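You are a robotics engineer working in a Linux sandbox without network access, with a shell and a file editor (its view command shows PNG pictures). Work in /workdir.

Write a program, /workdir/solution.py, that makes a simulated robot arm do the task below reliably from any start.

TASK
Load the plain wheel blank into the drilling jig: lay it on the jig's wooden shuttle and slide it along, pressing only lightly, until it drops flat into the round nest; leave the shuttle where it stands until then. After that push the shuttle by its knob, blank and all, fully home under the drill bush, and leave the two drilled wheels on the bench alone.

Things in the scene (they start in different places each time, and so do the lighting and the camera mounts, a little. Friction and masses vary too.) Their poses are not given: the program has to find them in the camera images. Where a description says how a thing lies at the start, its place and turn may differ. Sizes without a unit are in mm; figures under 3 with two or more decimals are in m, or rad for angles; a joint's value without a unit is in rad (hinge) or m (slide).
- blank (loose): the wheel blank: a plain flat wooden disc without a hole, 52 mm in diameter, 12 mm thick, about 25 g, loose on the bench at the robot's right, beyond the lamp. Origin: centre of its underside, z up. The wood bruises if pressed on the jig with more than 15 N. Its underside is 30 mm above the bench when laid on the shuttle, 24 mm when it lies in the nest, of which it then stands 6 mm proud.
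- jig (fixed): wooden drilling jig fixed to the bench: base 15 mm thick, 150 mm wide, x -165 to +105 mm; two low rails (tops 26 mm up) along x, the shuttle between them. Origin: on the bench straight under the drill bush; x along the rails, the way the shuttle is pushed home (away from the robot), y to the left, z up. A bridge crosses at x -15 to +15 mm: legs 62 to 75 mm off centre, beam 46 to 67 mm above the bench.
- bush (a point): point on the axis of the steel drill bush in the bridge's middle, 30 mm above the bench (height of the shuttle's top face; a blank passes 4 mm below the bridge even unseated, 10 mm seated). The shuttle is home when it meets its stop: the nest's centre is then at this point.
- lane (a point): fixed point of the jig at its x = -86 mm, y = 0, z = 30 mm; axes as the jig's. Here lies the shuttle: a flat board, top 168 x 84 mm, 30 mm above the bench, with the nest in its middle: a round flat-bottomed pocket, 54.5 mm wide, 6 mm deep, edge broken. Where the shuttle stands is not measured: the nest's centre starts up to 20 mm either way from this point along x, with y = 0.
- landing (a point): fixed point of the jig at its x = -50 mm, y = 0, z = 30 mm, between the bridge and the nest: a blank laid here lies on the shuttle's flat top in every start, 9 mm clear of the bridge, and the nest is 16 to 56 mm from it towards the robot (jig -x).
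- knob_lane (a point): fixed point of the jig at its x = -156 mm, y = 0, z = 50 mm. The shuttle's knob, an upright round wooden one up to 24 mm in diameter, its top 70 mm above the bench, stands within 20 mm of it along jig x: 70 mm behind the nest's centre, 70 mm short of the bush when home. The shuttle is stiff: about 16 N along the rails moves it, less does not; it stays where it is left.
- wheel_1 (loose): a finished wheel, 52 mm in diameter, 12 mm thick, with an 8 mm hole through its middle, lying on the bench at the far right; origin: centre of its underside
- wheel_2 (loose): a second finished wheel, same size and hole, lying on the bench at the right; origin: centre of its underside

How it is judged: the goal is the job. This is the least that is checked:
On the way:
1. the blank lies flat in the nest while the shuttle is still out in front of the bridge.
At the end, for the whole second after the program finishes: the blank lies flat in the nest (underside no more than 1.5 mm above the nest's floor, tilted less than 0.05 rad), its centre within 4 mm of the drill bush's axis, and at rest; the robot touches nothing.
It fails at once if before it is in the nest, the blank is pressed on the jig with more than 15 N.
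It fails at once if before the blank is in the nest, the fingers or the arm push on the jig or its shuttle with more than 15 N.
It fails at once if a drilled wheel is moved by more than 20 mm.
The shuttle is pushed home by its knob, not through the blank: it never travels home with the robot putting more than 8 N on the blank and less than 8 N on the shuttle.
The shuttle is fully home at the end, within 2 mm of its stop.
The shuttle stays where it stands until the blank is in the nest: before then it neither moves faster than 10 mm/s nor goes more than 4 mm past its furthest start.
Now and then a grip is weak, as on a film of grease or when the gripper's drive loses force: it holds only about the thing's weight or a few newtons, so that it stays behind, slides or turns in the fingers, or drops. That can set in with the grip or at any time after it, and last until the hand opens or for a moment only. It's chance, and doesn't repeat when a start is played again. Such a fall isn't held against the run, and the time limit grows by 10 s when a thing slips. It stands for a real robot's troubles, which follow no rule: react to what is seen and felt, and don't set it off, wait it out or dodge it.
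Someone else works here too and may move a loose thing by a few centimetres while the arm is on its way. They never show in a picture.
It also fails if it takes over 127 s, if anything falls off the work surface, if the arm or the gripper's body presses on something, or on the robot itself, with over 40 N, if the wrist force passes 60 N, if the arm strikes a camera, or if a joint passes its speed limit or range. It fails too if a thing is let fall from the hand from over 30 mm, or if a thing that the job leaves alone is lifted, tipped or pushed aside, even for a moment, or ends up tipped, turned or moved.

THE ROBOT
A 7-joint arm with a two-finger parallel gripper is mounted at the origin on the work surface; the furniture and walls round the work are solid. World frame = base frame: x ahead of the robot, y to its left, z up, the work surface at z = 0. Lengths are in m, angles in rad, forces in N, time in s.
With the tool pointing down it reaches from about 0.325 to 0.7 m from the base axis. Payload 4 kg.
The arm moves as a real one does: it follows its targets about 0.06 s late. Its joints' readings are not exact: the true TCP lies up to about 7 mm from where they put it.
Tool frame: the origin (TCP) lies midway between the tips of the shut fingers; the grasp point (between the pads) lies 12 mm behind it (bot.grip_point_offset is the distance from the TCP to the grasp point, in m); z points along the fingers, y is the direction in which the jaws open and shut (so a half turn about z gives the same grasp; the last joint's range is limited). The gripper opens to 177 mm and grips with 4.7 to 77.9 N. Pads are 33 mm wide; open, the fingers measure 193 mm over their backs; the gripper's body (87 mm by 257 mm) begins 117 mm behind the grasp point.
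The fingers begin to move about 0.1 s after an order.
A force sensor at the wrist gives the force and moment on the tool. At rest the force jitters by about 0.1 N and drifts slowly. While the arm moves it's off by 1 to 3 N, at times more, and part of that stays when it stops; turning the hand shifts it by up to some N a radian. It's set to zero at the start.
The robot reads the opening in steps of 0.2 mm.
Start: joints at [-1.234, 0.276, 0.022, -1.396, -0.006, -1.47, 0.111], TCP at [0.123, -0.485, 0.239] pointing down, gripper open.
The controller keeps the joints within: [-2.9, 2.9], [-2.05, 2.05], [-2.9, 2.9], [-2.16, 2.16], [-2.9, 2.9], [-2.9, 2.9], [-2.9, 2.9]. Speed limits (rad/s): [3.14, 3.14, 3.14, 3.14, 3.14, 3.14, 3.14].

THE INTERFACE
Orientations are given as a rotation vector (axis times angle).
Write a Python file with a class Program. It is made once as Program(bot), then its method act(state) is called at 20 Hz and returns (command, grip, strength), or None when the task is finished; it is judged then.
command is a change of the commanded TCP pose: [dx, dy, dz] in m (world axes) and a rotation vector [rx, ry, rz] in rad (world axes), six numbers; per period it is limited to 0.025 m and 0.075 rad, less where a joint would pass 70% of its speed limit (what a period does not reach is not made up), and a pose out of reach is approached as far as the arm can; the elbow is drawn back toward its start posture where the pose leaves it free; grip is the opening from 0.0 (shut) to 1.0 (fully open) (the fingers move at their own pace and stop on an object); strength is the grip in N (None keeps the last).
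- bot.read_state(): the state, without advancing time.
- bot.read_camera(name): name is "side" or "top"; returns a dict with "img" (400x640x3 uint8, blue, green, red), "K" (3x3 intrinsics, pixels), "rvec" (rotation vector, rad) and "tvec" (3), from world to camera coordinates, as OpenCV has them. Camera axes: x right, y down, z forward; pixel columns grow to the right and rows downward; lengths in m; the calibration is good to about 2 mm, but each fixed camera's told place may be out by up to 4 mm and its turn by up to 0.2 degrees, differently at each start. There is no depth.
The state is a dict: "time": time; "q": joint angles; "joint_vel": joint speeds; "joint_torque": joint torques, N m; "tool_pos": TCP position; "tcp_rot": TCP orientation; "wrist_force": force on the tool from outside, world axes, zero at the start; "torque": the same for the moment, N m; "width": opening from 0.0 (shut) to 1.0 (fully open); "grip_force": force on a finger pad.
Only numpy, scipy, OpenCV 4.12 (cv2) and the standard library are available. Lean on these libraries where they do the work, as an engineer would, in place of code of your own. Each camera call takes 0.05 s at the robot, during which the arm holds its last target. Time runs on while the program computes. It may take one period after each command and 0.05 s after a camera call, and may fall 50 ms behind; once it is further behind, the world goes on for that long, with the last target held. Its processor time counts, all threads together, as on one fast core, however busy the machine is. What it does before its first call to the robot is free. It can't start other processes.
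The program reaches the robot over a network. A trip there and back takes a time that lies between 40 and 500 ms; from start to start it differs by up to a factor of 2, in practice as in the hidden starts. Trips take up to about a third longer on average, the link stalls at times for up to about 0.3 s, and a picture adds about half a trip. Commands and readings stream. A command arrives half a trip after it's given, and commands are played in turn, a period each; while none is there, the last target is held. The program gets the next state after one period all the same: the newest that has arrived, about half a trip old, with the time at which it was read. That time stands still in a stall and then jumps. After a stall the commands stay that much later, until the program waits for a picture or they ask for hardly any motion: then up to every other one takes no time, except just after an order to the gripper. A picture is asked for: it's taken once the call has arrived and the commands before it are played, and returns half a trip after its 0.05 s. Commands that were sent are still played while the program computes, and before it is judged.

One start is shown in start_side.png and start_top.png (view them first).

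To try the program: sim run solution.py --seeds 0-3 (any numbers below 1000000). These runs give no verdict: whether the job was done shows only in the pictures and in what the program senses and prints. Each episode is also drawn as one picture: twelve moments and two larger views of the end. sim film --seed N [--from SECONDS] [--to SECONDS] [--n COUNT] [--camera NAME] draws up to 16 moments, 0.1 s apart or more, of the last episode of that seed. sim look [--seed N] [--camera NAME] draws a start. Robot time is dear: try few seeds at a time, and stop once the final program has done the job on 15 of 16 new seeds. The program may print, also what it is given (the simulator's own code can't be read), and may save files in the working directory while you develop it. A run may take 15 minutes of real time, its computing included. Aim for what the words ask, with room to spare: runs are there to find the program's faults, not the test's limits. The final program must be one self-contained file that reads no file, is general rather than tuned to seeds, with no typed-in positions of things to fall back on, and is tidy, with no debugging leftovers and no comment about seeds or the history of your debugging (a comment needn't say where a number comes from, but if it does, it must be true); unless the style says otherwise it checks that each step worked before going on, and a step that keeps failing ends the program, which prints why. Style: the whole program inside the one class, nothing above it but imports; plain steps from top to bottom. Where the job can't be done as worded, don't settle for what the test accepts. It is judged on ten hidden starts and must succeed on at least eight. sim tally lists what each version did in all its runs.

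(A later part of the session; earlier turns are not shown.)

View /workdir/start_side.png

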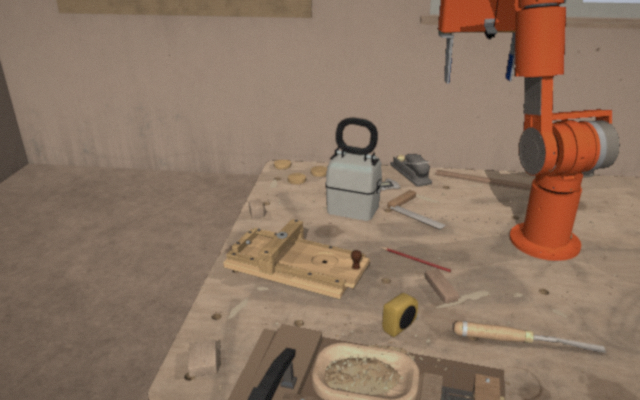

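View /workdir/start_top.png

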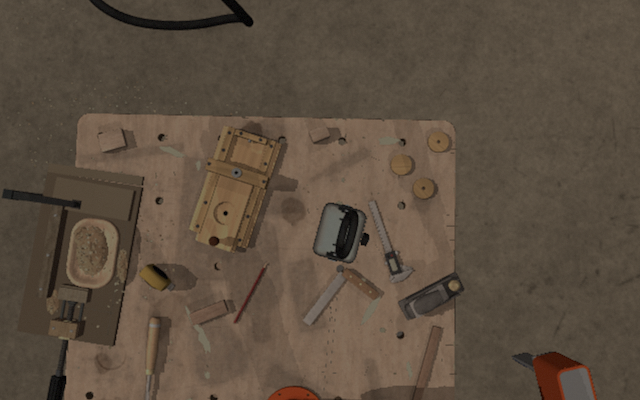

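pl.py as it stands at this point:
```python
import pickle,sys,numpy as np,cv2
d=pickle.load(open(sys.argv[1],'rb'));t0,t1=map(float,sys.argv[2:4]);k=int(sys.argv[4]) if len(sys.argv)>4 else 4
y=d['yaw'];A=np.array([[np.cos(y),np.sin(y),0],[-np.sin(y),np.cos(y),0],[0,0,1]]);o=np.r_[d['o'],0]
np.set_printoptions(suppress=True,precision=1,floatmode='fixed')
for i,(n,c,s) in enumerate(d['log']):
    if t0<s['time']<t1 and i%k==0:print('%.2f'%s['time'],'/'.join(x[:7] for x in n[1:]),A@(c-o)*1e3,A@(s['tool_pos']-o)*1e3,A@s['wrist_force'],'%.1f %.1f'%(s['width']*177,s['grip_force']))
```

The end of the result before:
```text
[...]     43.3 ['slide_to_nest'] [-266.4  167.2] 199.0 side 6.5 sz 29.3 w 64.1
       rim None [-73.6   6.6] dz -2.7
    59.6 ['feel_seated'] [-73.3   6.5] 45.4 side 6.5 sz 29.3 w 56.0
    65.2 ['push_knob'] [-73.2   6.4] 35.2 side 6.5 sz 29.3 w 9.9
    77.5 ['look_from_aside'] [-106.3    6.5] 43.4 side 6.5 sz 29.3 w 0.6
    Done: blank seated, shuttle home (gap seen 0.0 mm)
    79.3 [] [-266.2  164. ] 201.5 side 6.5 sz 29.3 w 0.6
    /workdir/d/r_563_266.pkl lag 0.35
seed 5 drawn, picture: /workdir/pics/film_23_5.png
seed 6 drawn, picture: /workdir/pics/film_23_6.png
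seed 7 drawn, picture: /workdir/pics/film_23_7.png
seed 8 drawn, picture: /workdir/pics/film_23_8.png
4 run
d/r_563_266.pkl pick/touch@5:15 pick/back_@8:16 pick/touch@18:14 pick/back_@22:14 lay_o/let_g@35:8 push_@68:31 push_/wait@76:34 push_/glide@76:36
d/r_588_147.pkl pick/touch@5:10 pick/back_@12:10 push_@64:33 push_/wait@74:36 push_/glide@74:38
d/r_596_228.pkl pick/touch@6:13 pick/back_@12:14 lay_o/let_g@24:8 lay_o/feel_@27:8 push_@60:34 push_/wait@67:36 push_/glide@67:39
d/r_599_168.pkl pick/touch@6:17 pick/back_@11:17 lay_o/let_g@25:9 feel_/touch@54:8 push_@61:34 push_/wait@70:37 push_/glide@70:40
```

```bash
cd /workdir; python3 pl.py d/r_599_168.pkl 60.5 72 6; echo; python3 pl.py d/r_599_168.pkl 17 31 6; echo; python3 pl.py d/r_599_168.pkl 36 53 6;python3 pl.py d/r_563_266.pkl 2.5 3.5 4
```

View /workdir/pics/film_23_8.png

```text
60.75 push_kn/glide [-203.9    7.1   41.7] [-206.5    5.1   57.4] [-0.7  1.1  0.1] 0.6 0.0
61.08 push_kn/rest/wait [-203.9    7.1   41.7] [-206.5    5.1   45.1] [-1.0 -0.8 -1.2] 0.6 0.0
61.37 push_kn/rest/wait [-203.9    7.1   41.7] [-206.6    5.1   43.3] [-0.6 -0.3 -0.2] 0.6 0.0
61.67 push_kn [-200.3    7.1   41.7] [-206.8    4.8   43.1] [-0.2  0.3 -0.2] 0.6 0.0
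61.93 push_kn [-197.1    7.3   41.8] [-207.0    4.5   42.6] [-0.3  0.0 -0.2] 0.6 0.0
62.27 push_kn [-193.1    7.2   42.0] [-202.3    5.8   43.2] [-0.0 -0.4 -0.2] 0.6 0.0
62.57 push_kn [-189.6    7.1   42.0] [-198.6    5.4   43.5] [ 0.2 -0.4 -0.3] 0.6 0.0
62.85 push_kn [-186.2    7.0   41.9] [-195.0    5.1   43.6] [-0.9 -0.1 -0.3] 0.6 0.0
63.17 push_kn [-182.4    7.1   41.8] [-191.7    4.8   43.6] [-1.0  0.7  0.3] 0.6 0.2
63.45 push_kn [-178.3    7.2   41.8] [-191.5    4.6   43.4] [-10.2   0.4   9.3] 0.6 5.0
63.77 push_kn [-172.0    7.4   41.8] [-191.0    4.6   43.3] [-16.0   1.3  15.2] 0.6 8.1
64.06 push_kn [-166.1    7.5   41.8] [-186.0    4.6   43.3] [-16.6   0.6  14.2] 0.6 8.2
64.36 push_kn [-160.1    7.7   41.8] [-179.6    4.6   43.3] [-16.1   0.9  14.0] 0.6 8.2
64.62 push_kn [-154.8    7.8   41.8] [-175.2    4.6   43.3] [-18.2   0.4  14.6] 0.6 8.3
64.96 push_kn [-148.1    8.0   41.8] [-167.9    4.6   43.3] [-16.4  -0.6  14.7] 0.6 8.2
65.28 push_kn [-141.8    8.2   41.8] [-162.7    4.7   43.3] [-17.2  -0.0  14.7] 0.6 8.1
65.58 push_kn [-135.8    8.3   41.9] [-155.8    4.7   43.2] [-16.5  -2.1  15.1] 0.6 8.1
65.86 push_kn [-130.1    8.4   41.9] [-150.9    4.7   43.2] [-16.8  -1.5  15.4] 0.6 8.2
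66.14 push_kn [-124.5    8.5   41.9] [-145.0    4.7   43.2] [-16.8  -2.3  14.6] 0.6 8.1
66.47 push_kn [-118.0    8.7   42.0] [-138.9    4.7   43.2] [-17.2  -2.1  15.5] 0.6 8.2
66.75 push_kn [-112.3    8.8   42.0] [-132.8    4.7   43.2] [-16.7  -1.9  14.5] 0.6 8.1
67.01 push_kn [-107.1    8.9   42.0] [-127.9    4.7   43.2] [-16.7  -1.6  14.0] 0.6 8.0
67.35 push_kn [-100.6    9.0   42.1] [-121.0    4.7   43.2] [-16.4  -2.2  14.8] 0.6 8.1
67.66 push_kn [-94.5   9.2  42.1] [-115.1    4.7   43.2] [-16.8  -1.9  14.2] 0.6 8.1
67.97 push_kn [-89.9   9.3  42.2] [-108.1    4.7   43.2] [-17.0  -2.9  14.0] 0.6 8.1
68.21 push_kn [-87.8   9.4  42.2] [-103.6    4.7   43.2] [-16.0  -2.8  13.2] 0.6 8.0
68.55 push_kn [-86.1   9.5  42.2] [-99.8   4.7  43.2] [-16.5  -2.7  13.7] 0.6 7.9
68.85 push_kn [-84.6   9.7  42.3] [-98.1   4.7  43.2] [-16.3  -3.1  13.0] 0.6 7.9
69.13 push_kn [-83.2   9.8  42.3] [-97.3   4.7  43.2] [-17.7  -3.4  14.3] 0.6 8.7
69.44 push_kn [-81.6   9.9  42.4] [-97.3   4.7  43.2] [-20.6  -4.0  17.3] 0.6 10.1
69.78 push_kn [-80.0  10.0  42.4] [-97.3   4.8  43.2] [-24.0  -4.2  20.1] 0.6 11.8
70.04 push_kn/wait [-78.8  10.1  42.4] [-97.3   4.8  43.2] [-26.6  -4.7  22.1] 0.6 13.2
70.34 push_kn/glide [-79.1  10.1  42.4] [-97.3   4.8  43.2] [-29.7  -5.0  24.8] 0.6 14.7
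70.67 push_kn/glide [-88.7   8.9  42.2] [-97.3   4.8  43.2] [-29.6  -5.2  25.1] 0.6 14.8
70.96 push_kn/glide [-102.8    7.2   41.8] [-97.4   4.7  43.2] [-19.2  -3.3  19.4] 0.6 9.4
71.27 push_kn/glide [-106.5    6.8   41.7] [-99.6   5.3  42.2] [ 0.3  0.3 -0.2] 0.6 0.0
71.53 push_kn/rest/wait [-106.5    6.8   41.7] [-108.8    5.2   43.1] [-1.4  0.2  0.4] 0.6 0.0
71.88 look_fr/travel/glide [-106.5    6.8   42.1] [-109.1    4.9   43.3] [-0.5 -0.4 -0.1] 0.6 0.0

17.18 lay_on_/travel/glide [-42.3 -28.5 148.4] [  14.4 -135.8  152.3] [ 1.1 -0.3  3.1] 51.4 12.0
17.47 lay_on_/travel/glide [-59.2   1.8 148.4] [-27.5 -59.0 152.7] [ 0.0 -3.2 -2.2] 51.4 12.0
17.77 lay_on_/glide [-59.2   1.9 145.0] [-59.7  -1.1 152.7] [-0.4  2.1 -0.3] 51.4 12.0
18.08 lay_on_/glide [-59.2   1.9  98.6] [-61.8   0.5 150.6] [-0.3  0.0 -0.1] 51.4 12.0
18.36 lay_on_/glide [-59.2   1.9  65.2] [-61.2   0.4 127.5] [-2.3  1.0 -0.6] 51.4 12.0
18.68 lay_on_/glide [-59.1   1.9  64.3] [-61.9   0.1  73.6] [-0.6  0.8 -1.6] 51.4 12.0
18.94 lay_on_/glide [-55.5   1.9  55.3] [-61.6   0.1  67.3] [-0.5 -0.1 -0.0] 51.4 12.0
19.27 lay_on_/glide [-50.4   1.9  42.4] [-59.9  -0.0  61.9] [-0.6 -0.8  0.3] 51.4 12.0
19.57 lay_on_/glide [-49.2   1.9  39.6] [-54.9  -0.2  48.4] [-0.6  0.5 -0.4] 51.4 12.0
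19.84 lay_on_/touch_d/rest/wait [-49.2   1.9  39.6] [-52.0  -0.4  41.4] [-0.3  0.5 -0.8] 51.4 12.0
20.15 lay_on_/touch_d/rest/wait [-49.2   1.9  39.6] [-52.1  -0.3  40.5] [-0.5  0.6  0.0] 51.4 12.0
20.48 lay_on_/touch_d/rest/wait [-49.2   1.9  39.6] [-52.4  -0.4  39.6] [-0.6  0.0 -0.3] 51.4 12.0
20.78 lay_on_/touch_d/rest/wait [-49.2   1.9  39.6] [-52.1  -0.3  40.8] [-0.4 -0.1  0.1] 51.4 12.0
21.06 lay_on_/touch_d [-49.2   1.9  39.5] [-51.9  -0.1  41.2] [-0.4  0.0 -0.1] 51.4 12.0
21.38 lay_on_/touch_d [-49.2   1.9  38.6] [-52.0  -0.1  41.3] [-0.6  0.1 -0.1] 51.4 12.0
21.67 lay_on_/touch_d [-49.2   1.9  37.8] [-51.9  -0.1  40.7] [-0.1  0.2 -0.2] 51.4 12.0
21.98 lay_on_/touch_d [-49.2   1.9  36.9] [-51.9  -0.1  39.9] [-0.3  0.2 -0.4] 51.4 12.0
22.25 lay_on_/touch_d [-49.2   1.9  36.3] [-51.8  -0.1  39.3] [-0.1  0.1 -0.4] 51.4 12.0
22.57 lay_on_/touch_d [-49.2   1.9  35.3] [-51.8  -0.1  38.8] [-0.1  0.1 -0.2] 51.4 12.0
22.82 lay_on_/touch_d [-49.2   1.9  34.7] [-51.8  -0.0  38.3] [-0.1  0.4 -0.3] 51.4 12.0
23.16 lay_on_/touch_d [-49.2   1.9  33.7] [-51.7   0.0  37.6] [-0.4  0.2 -0.2] 51.4 12.0
23.47 lay_on_/touch_d [-49.2   1.9  32.8] [-51.9  -0.1  36.2] [-1.0  0.2 -0.8] 51.4 12.0
23.77 lay_on_/touch_d [-49.2   1.9  31.9] [-52.0  -0.1  34.9] [ 0.0  0.2 -0.5] 51.4 12.0
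24.07 lay_on_/touch_d [-49.2   1.9  31.1] [-51.9  -0.1  33.9] [-0.4 -0.3 -0.9] 51.4 12.0
24.38 lay_on_/touch_d/rest/wait [-49.2   1.9  30.5] [-52.0  -0.1  33.4] [-0.7 -0.1  3.1] 51.4 12.0
24.68 lay_on_/touch_d/rest/wait [-49.2   1.9  30.5] [-52.0  -0.1  33.3] [-0.9 -0.2  7.0] 51.4 12.0
24.98 lay_on_/let_go/set_ope/wait [-49.2   1.9  30.5] [-52.0  -0.1  33.3] [-1.2 -0.3  8.2] 51.4 12.0
25.27 lay_on_/let_go/set_ope/wait [-49.2   1.9  30.5] [-51.9   0.2  31.7] [-0.5  0.1 -0.2] 55.8 0.0
25.57 lay_on_/let_go/back_of/glide [-49.2   1.9  30.5] [-51.9   0.1  31.7] [-0.2 -0.0  0.5] 56.0 0.0
25.88 lay_on_/let_go/back_of/glide [-49.2   2.0  34.3] [-51.7   0.0  31.7] [-0.2  0.0  0.2] 56.0 0.0
26.18 lay_on_/let_go/back_of/glide [-49.2   2.1  37.3] [-53.4  -1.0  31.7] [-0.4  0.0 -1.0] 56.0 0.0
26.43 lay_on_/let_go/back_of/glide [-49.2   2.1  34.7] [-52.9  -0.6  37.7] [-0.6  0.2  0.3] 56.0 0.0
26.72 lay_on_/let_go/back_of/rest/wait [-49.2   2.1  34.7] [-51.7   0.3  38.6] [-0.5 -0.2  0.2] 56.0 0.0
27.08 lay_on_/feel_sh/touch_d/rest/wait [-49.2   2.1  34.7] [-51.0   0.7  38.2] [-0.3 -0.1  0.0] 56.0 0.0
27.38 lay_on_/feel_sh/touch_d/rest/wait [-49.2   2.1  34.7] [-51.7   0.3  36.9] [-0.1 -0.2 -0.4] 56.0 0.0
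27.68 lay_on_/feel_sh/touch_d [-49.2   2.1  34.4] [-51.9   0.1  36.4] [-0.3 -0.1 -0.1] 63.9 0.0
27.98 lay_on_/feel_sh/touch_d [-49.2   2.1  33.6] [-51.9   0.1  36.4] [-0.1 -0.4 -0.1] 64.1 0.0
28.27 lay_on_/feel_sh/touch_d [-49.2   2.1  32.7] [-51.9   0.1  35.5] [-0.3  0.4  0.3] 64.1 0.0
28.55 lay_on_/feel_sh/touch_d [-49.2   2.1  31.9] [-51.9   0.1  34.6] [-0.7  0.1  0.1] 64.1 0.0
28.88 lay_on_/feel_sh/touch_d [-49.2   2.1  31.0] [-51.9   0.1  33.8] [-0.6  0.3 -0.1] 64.1 0.0
29.17 lay_on_/feel_sh/touch_d [-49.2   2.1  30.2] [-51.9   0.1  33.0] [-0.1  0.3 -0.3] 64.1 0.0
29.48 lay_on_/feel_sh/touch_d [-49.2   2.1  29.3] [-51.9   0.1  32.1] [-0.2  0.3  0.1] 64.1 0.0
29.76 lay_on_/feel_sh/touch_d [-49.2   2.1  28.5] [-51.9   0.1  31.3] [-0.5 -0.1  0.0] 64.1 0.0
30.07 lay_on_/feel_sh/touch_d [-49.2   2.1  27.6] [-51.9   0.1  30.4] [-0.3  0.3  0.0] 64.1 0.0
30.38 lay_on_/feel_sh/touch_d [-49.2   2.1  26.7] [-51.9   0.1  29.6] [-0.7 -0.1 -0.1] 64.1 0.0
30.67 lay_on_/feel_sh/touch_d/rest/wait [-49.2   2.1  26.6] [-51.9   0.1  29.4] [-1.2  0.0  4.9] 64.1 2.3
30.98 look_fo/look_fr/travel/glide [-49.2   2.1  28.4] [-51.8   0.1  29.3] [-1.3  0.2  6.9] 64.1 3.3

36.15 slide_t/grip_on/glide [-40.6   1.8  42.6] [-43.3   1.4  74.4] [-0.3 -1.1  0.9] 72.0 0.0
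36.47 slide_t/grip_on/touch_d/rest/wait [-40.6   1.8  42.6] [-43.4   0.1  44.9] [-0.3 -0.3  0.1] 72.0 0.0
36.74 slide_t/grip_on/touch_d/rest/wait [-40.6   1.8  42.6] [-43.3  -0.2  43.9] [-0.4 -0.1  0.2] 72.0 0.0
37.06 slide_t/grip_on/touch_d/rest/wait [-40.6   1.8  42.6] [-43.5  -0.4  43.2] [-0.4 -0.5 -0.0] 72.0 0.0
37.38 slide_t/grip_on/touch_d [-40.6   1.8  42.3] [-43.6  -0.4  43.1] [-0.2  0.1 -0.2] 72.0 0.0
37.66 slide_t/grip_on/touch_d [-40.6   1.8  41.5] [-43.4  -0.2  44.0] [-0.6 -0.0 -0.1] 72.0 0.0
37.92 slide_t/grip_on/touch_d [-40.6   1.8  40.7] [-43.3  -0.2  43.5] [-0.2  0.1 -0.1] 72.0 0.0
38.27 slide_t/grip_on/touch_d [-40.6   1.8  39.7] [-43.3  -0.2  42.7] [-0.2  0.3 -0.0] 72.0 0.0
38.55 slide_t/grip_on/touch_d [-40.6   1.8  38.9] [-43.2  -0.1  42.1] [-0.3 -0.1 -0.3] 72.0 0.0
38.88 slide_t/grip_on/touch_d [-40.6   1.8  38.0] [-43.1  -0.1  41.5] [-0.2  0.1  0.0] 72.0 0.0
39.17 slide_t/grip_on/touch_d [-40.6   1.8  37.2] [-43.0  -0.0  40.9] [0.0 0.3 0.3] 72.0 0.0
39.42 slide_t/grip_on/glide [-40.6   1.8  36.6] [-43.0   0.0  40.2] [-0.2  0.0  0.2] 72.0 0.0
39.71 slide_t/grip_on/glide [-41.7   2.0  35.7] [-43.3  -0.1  38.6] [-0.6 -0.3  0.5] 72.0 0.0
40.07 slide_t/grip_on/glide [-46.4   2.1  34.3] [-43.5  -0.1  37.8] [-0.1 -0.1  0.9] 72.0 0.0
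40.37 slide_t/grip_on/glide [-47.1   2.1  34.1] [-47.8  -2.1  33.7] [-0.3 -0.7 -0.3] 72.0 0.0
40.67 slide_t/grip_on/rest/wait [-47.1   2.1  34.1] [-49.8  -0.3  35.1] [-0.5 -0.3 -0.3] 72.0 0.0
40.96 slide_t/grip_on/mean_wr [-47.1   2.1  34.1] [-49.9   0.2  35.7] [-0.0 -0.2 -0.1] 72.0 0.0
41.24 slide_t/grip_on/close_o/set_ope/wait [-47.1   2.1  34.1] [-50.1   0.5  35.7] [ 0.1 -0.5  0.3] 72.0 0.0
41.57 slide_t/grip_on/close_o/set_ope/wait [-47.1   2.1  34.1] [-50.1   0.7  35.7] [-0.6 -0.4  0.0] 72.0 0.0
41.87 slide_t/grip_on/close_o/set_ope/wait [-47.1   2.1  34.1] [-49.9   0.2  35.7] [-0.3 -0.1 -0.2] 51.2 12.0
42.17 slide_t/drag [-48.6   3.1  34.0] [-49.8   0.1  35.7] [-0.5 -0.2 -0.0] 51.2 12.0
42.48 slide_t/drag [-51.7   5.1  33.8] [-49.9   0.0  35.7] [-0.3  0.1 -0.3] 51.2 12.0
42.74 slide_t/drag [-54.4   6.8  33.7] [-52.0   0.8  35.7] [-0.2  0.0  1.0] 51.2 12.0
43.03 slide_t/drag [-57.3   7.7  33.6] [-55.5   3.9  35.7] [ 0.1 -0.3  2.0] 51.2 12.0
43.36 slide_t/drag [-60.5   7.6  33.7] [-58.8   5.9  35.6] [ 0.3 -0.3  3.2] 51.2 12.0
43.67 slide_t/drag [-62.0   7.4  33.8] [-61.3   6.4  35.6] [0.7 0.3 3.3] 51.2 12.0
43.97 slide_t/drag [-65.0   7.0  34.0] [-63.0   6.0  35.6] [1.3 0.3 4.4] 51.2 12.0
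44.26 slide_t/drag [-67.9   6.8  34.2] [-65.9   5.3  35.6] [1.9 0.3 4.7] 51.2 12.0
44.58 slide_t/drag [-71.1   6.9  34.5] [-69.4   4.7  35.7] [ 1.4 -0.0  4.2] 51.2 12.0
44.87 slide_t/drag [-74.0   7.1  34.6] [-72.5   4.7  35.7] [0.6 0.3 3.2] 51.2 12.0
45.16 slide_t/drag [-76.9   7.2  34.6] [-75.8   4.9  35.7] [ 0.3 -0.3  0.7] 51.2 12.0
45.47 slide_t/drag [-80.0   7.3  34.4] [-78.6   5.1  35.8] [-0.4 -0.6 -0.0] 51.2 12.0
45.77 slide_t/drag [-83.1   7.2  34.2] [-81.3   5.2  36.1] [-0.4  0.2 -0.5] 51.2 12.0
46.07 slide_t/drag [-86.0   7.2  34.0] [-83.9   5.3  36.0] [ 0.0 -0.2 -0.3] 51.2 12.0
46.38 slide_t/drag [-89.1   7.2  33.8] [-87.2   5.2  35.8] [-0.1  0.1 -0.2] 51.2 12.0
46.67 slide_t/drag [-91.9   7.1  33.6] [-90.1   5.2  35.7] [ 0.1 -0.4 -0.2] 51.2 12.0
46.95 slide_t/drag [-93.4   7.1  33.5] [-93.2   5.1  35.5] [-0.5 -0.4  0.3] 51.2 12.0
47.27 slide_t/feel_ri/feel_ri/rest/wait [-93.9   7.1  33.4] [-95.8   5.1  35.1] [0.0 0.2 0.6] 51.2 12.0
47.55 slide_t/feel_ri/feel_ri/rest/wait [-93.9   7.1  33.4] [-96.8   5.1  34.9] [ 0.1  0.1 -0.6] 51.2 12.0
47.84 slide_t/feel_ri/feel_ri/mean_wr [-93.9   7.1  33.4] [-96.7   5.0  35.0] [-0.1  0.0 -0.7] 51.2 12.0
48.17 slide_t/feel_ri/feel_ri/touch_d [-93.9   7.1  33.0] [-96.8   5.0  35.0] [-0.2  0.2 -0.5] 51.2 12.0
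48.46 slide_t/feel_ri/feel_ri/touch_d [-93.9   7.1  32.4] [-96.7   5.1  35.0] [-0.2  0.2 -0.7] 51.2 12.0
48.74 slide_t/feel_ri/feel_ri/touch_d [-93.9   7.1  31.8] [-96.2   5.4  35.0] [-0.2  0.3 -0.7] 51.2 12.0
49.07 slide_t/feel_ri/feel_ri/touch_d [-93.9   7.1  31.2] [-96.2   5.3  34.7] [-0.2 -0.1 -0.6] 51.2 12.0
49.37 slide_t/let_go/set_ope/wait [-93.9   7.1  30.7] [-96.5   5.3  33.5] [ 0.4  0.1 -0.3] 51.2 12.0
49.63 slide_t/let_go/set_ope/wait [-93.9   7.1  30.7] [-96.6   5.1  32.5] [-0.3  0.2 -0.5] 51.2 12.0
49.91 slide_t/let_go/set_ope/wait [-93.9   7.1  30.7] [-96.6   5.1  32.4] [0.0 0.1 0.0] 55.8 0.0
50.27 slide_t/let_go/back_of/glide [-93.9   7.1  30.8] [-96.6   5.1  32.3] [0.1 0.0 0.2] 56.0 0.0
50.56 slide_t/let_go/back_of/glide [-93.8   7.2  35.7] [-96.7   5.1  32.2] [-0.0  0.1  0.2] 56.0 0.0
50.83 slide_t/let_go/back_of/glide [-93.6   7.2  43.1] [-97.9   4.1  32.2] [-0.3 -0.4  0.1] 56.0 0.0
51.12 slide_t/let_go/back_of/glide [-93.5   7.3  46.8] [-97.1   4.8  40.1] [ 0.2  0.1 -0.2] 56.0 0.0
51.48 slide_t/let_go/back_of/glide [-93.5   7.3  44.1] [-96.2   5.3  48.8] [-0.4  0.1  0.0] 56.0 0.0
51.76 slide_t/let_go/back_of/rest/wait [-93.5   7.3  44.1] [-95.0   6.2  48.8] [-0.4  0.0  0.2] 56.0 0.0
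52.05 slide_t/let_go/back_of/rest/wait [-93.5   7.3  44.1] [-95.5   5.7  47.1] [-0.1 -0.5  0.1] 56.0 0.0
52.38 slide_t/let_go/back_of/rest/wait [-93.5   7.3  44.1] [-96.1   5.4  45.9] [-0.6 -0.5  0.1] 56.0 0.0
52.67 feel_se/set_ope/wait [-93.5   7.3  44.1] [-96.2   5.4  45.7] [-0.5 -0.2 -0.1] 56.0 0.0
52.98 feel_se/set_ope/wait [-93.5   7.3  44.1] [-96.3   5.3  45.7] [-0.5 -0.1 -0.2] 46.6 0.0
2.62 pick/travel/glide [-270.3 -608.8  150.0] [-319.2 -649.0  151.7] [ 0.6  0.0 -0.3] 177.0 0.0
2.83 pick/travel/glide [-224.8 -569.7  150.0] [-318.0 -646.5  151.9] [-1.7 -2.4  1.0] 148.9 0.0
3.01 pick/travel/glide [-186.6 -536.8  150.0] [-283.8 -620.3  150.5] [-1.3 -1.4  0.5] 112.5 0.0
3.22 pick/travel/glide [-176.6 -528.3  150.0] [-231.3 -576.1  150.4] [ 0.6 -0.0 -0.1] 83.2 0.0
3.42 pick/glide [-176.5 -528.2  149.7] [-189.0 -538.3  151.4] [0.6 1.5 1.2] 82.1 0.0
```

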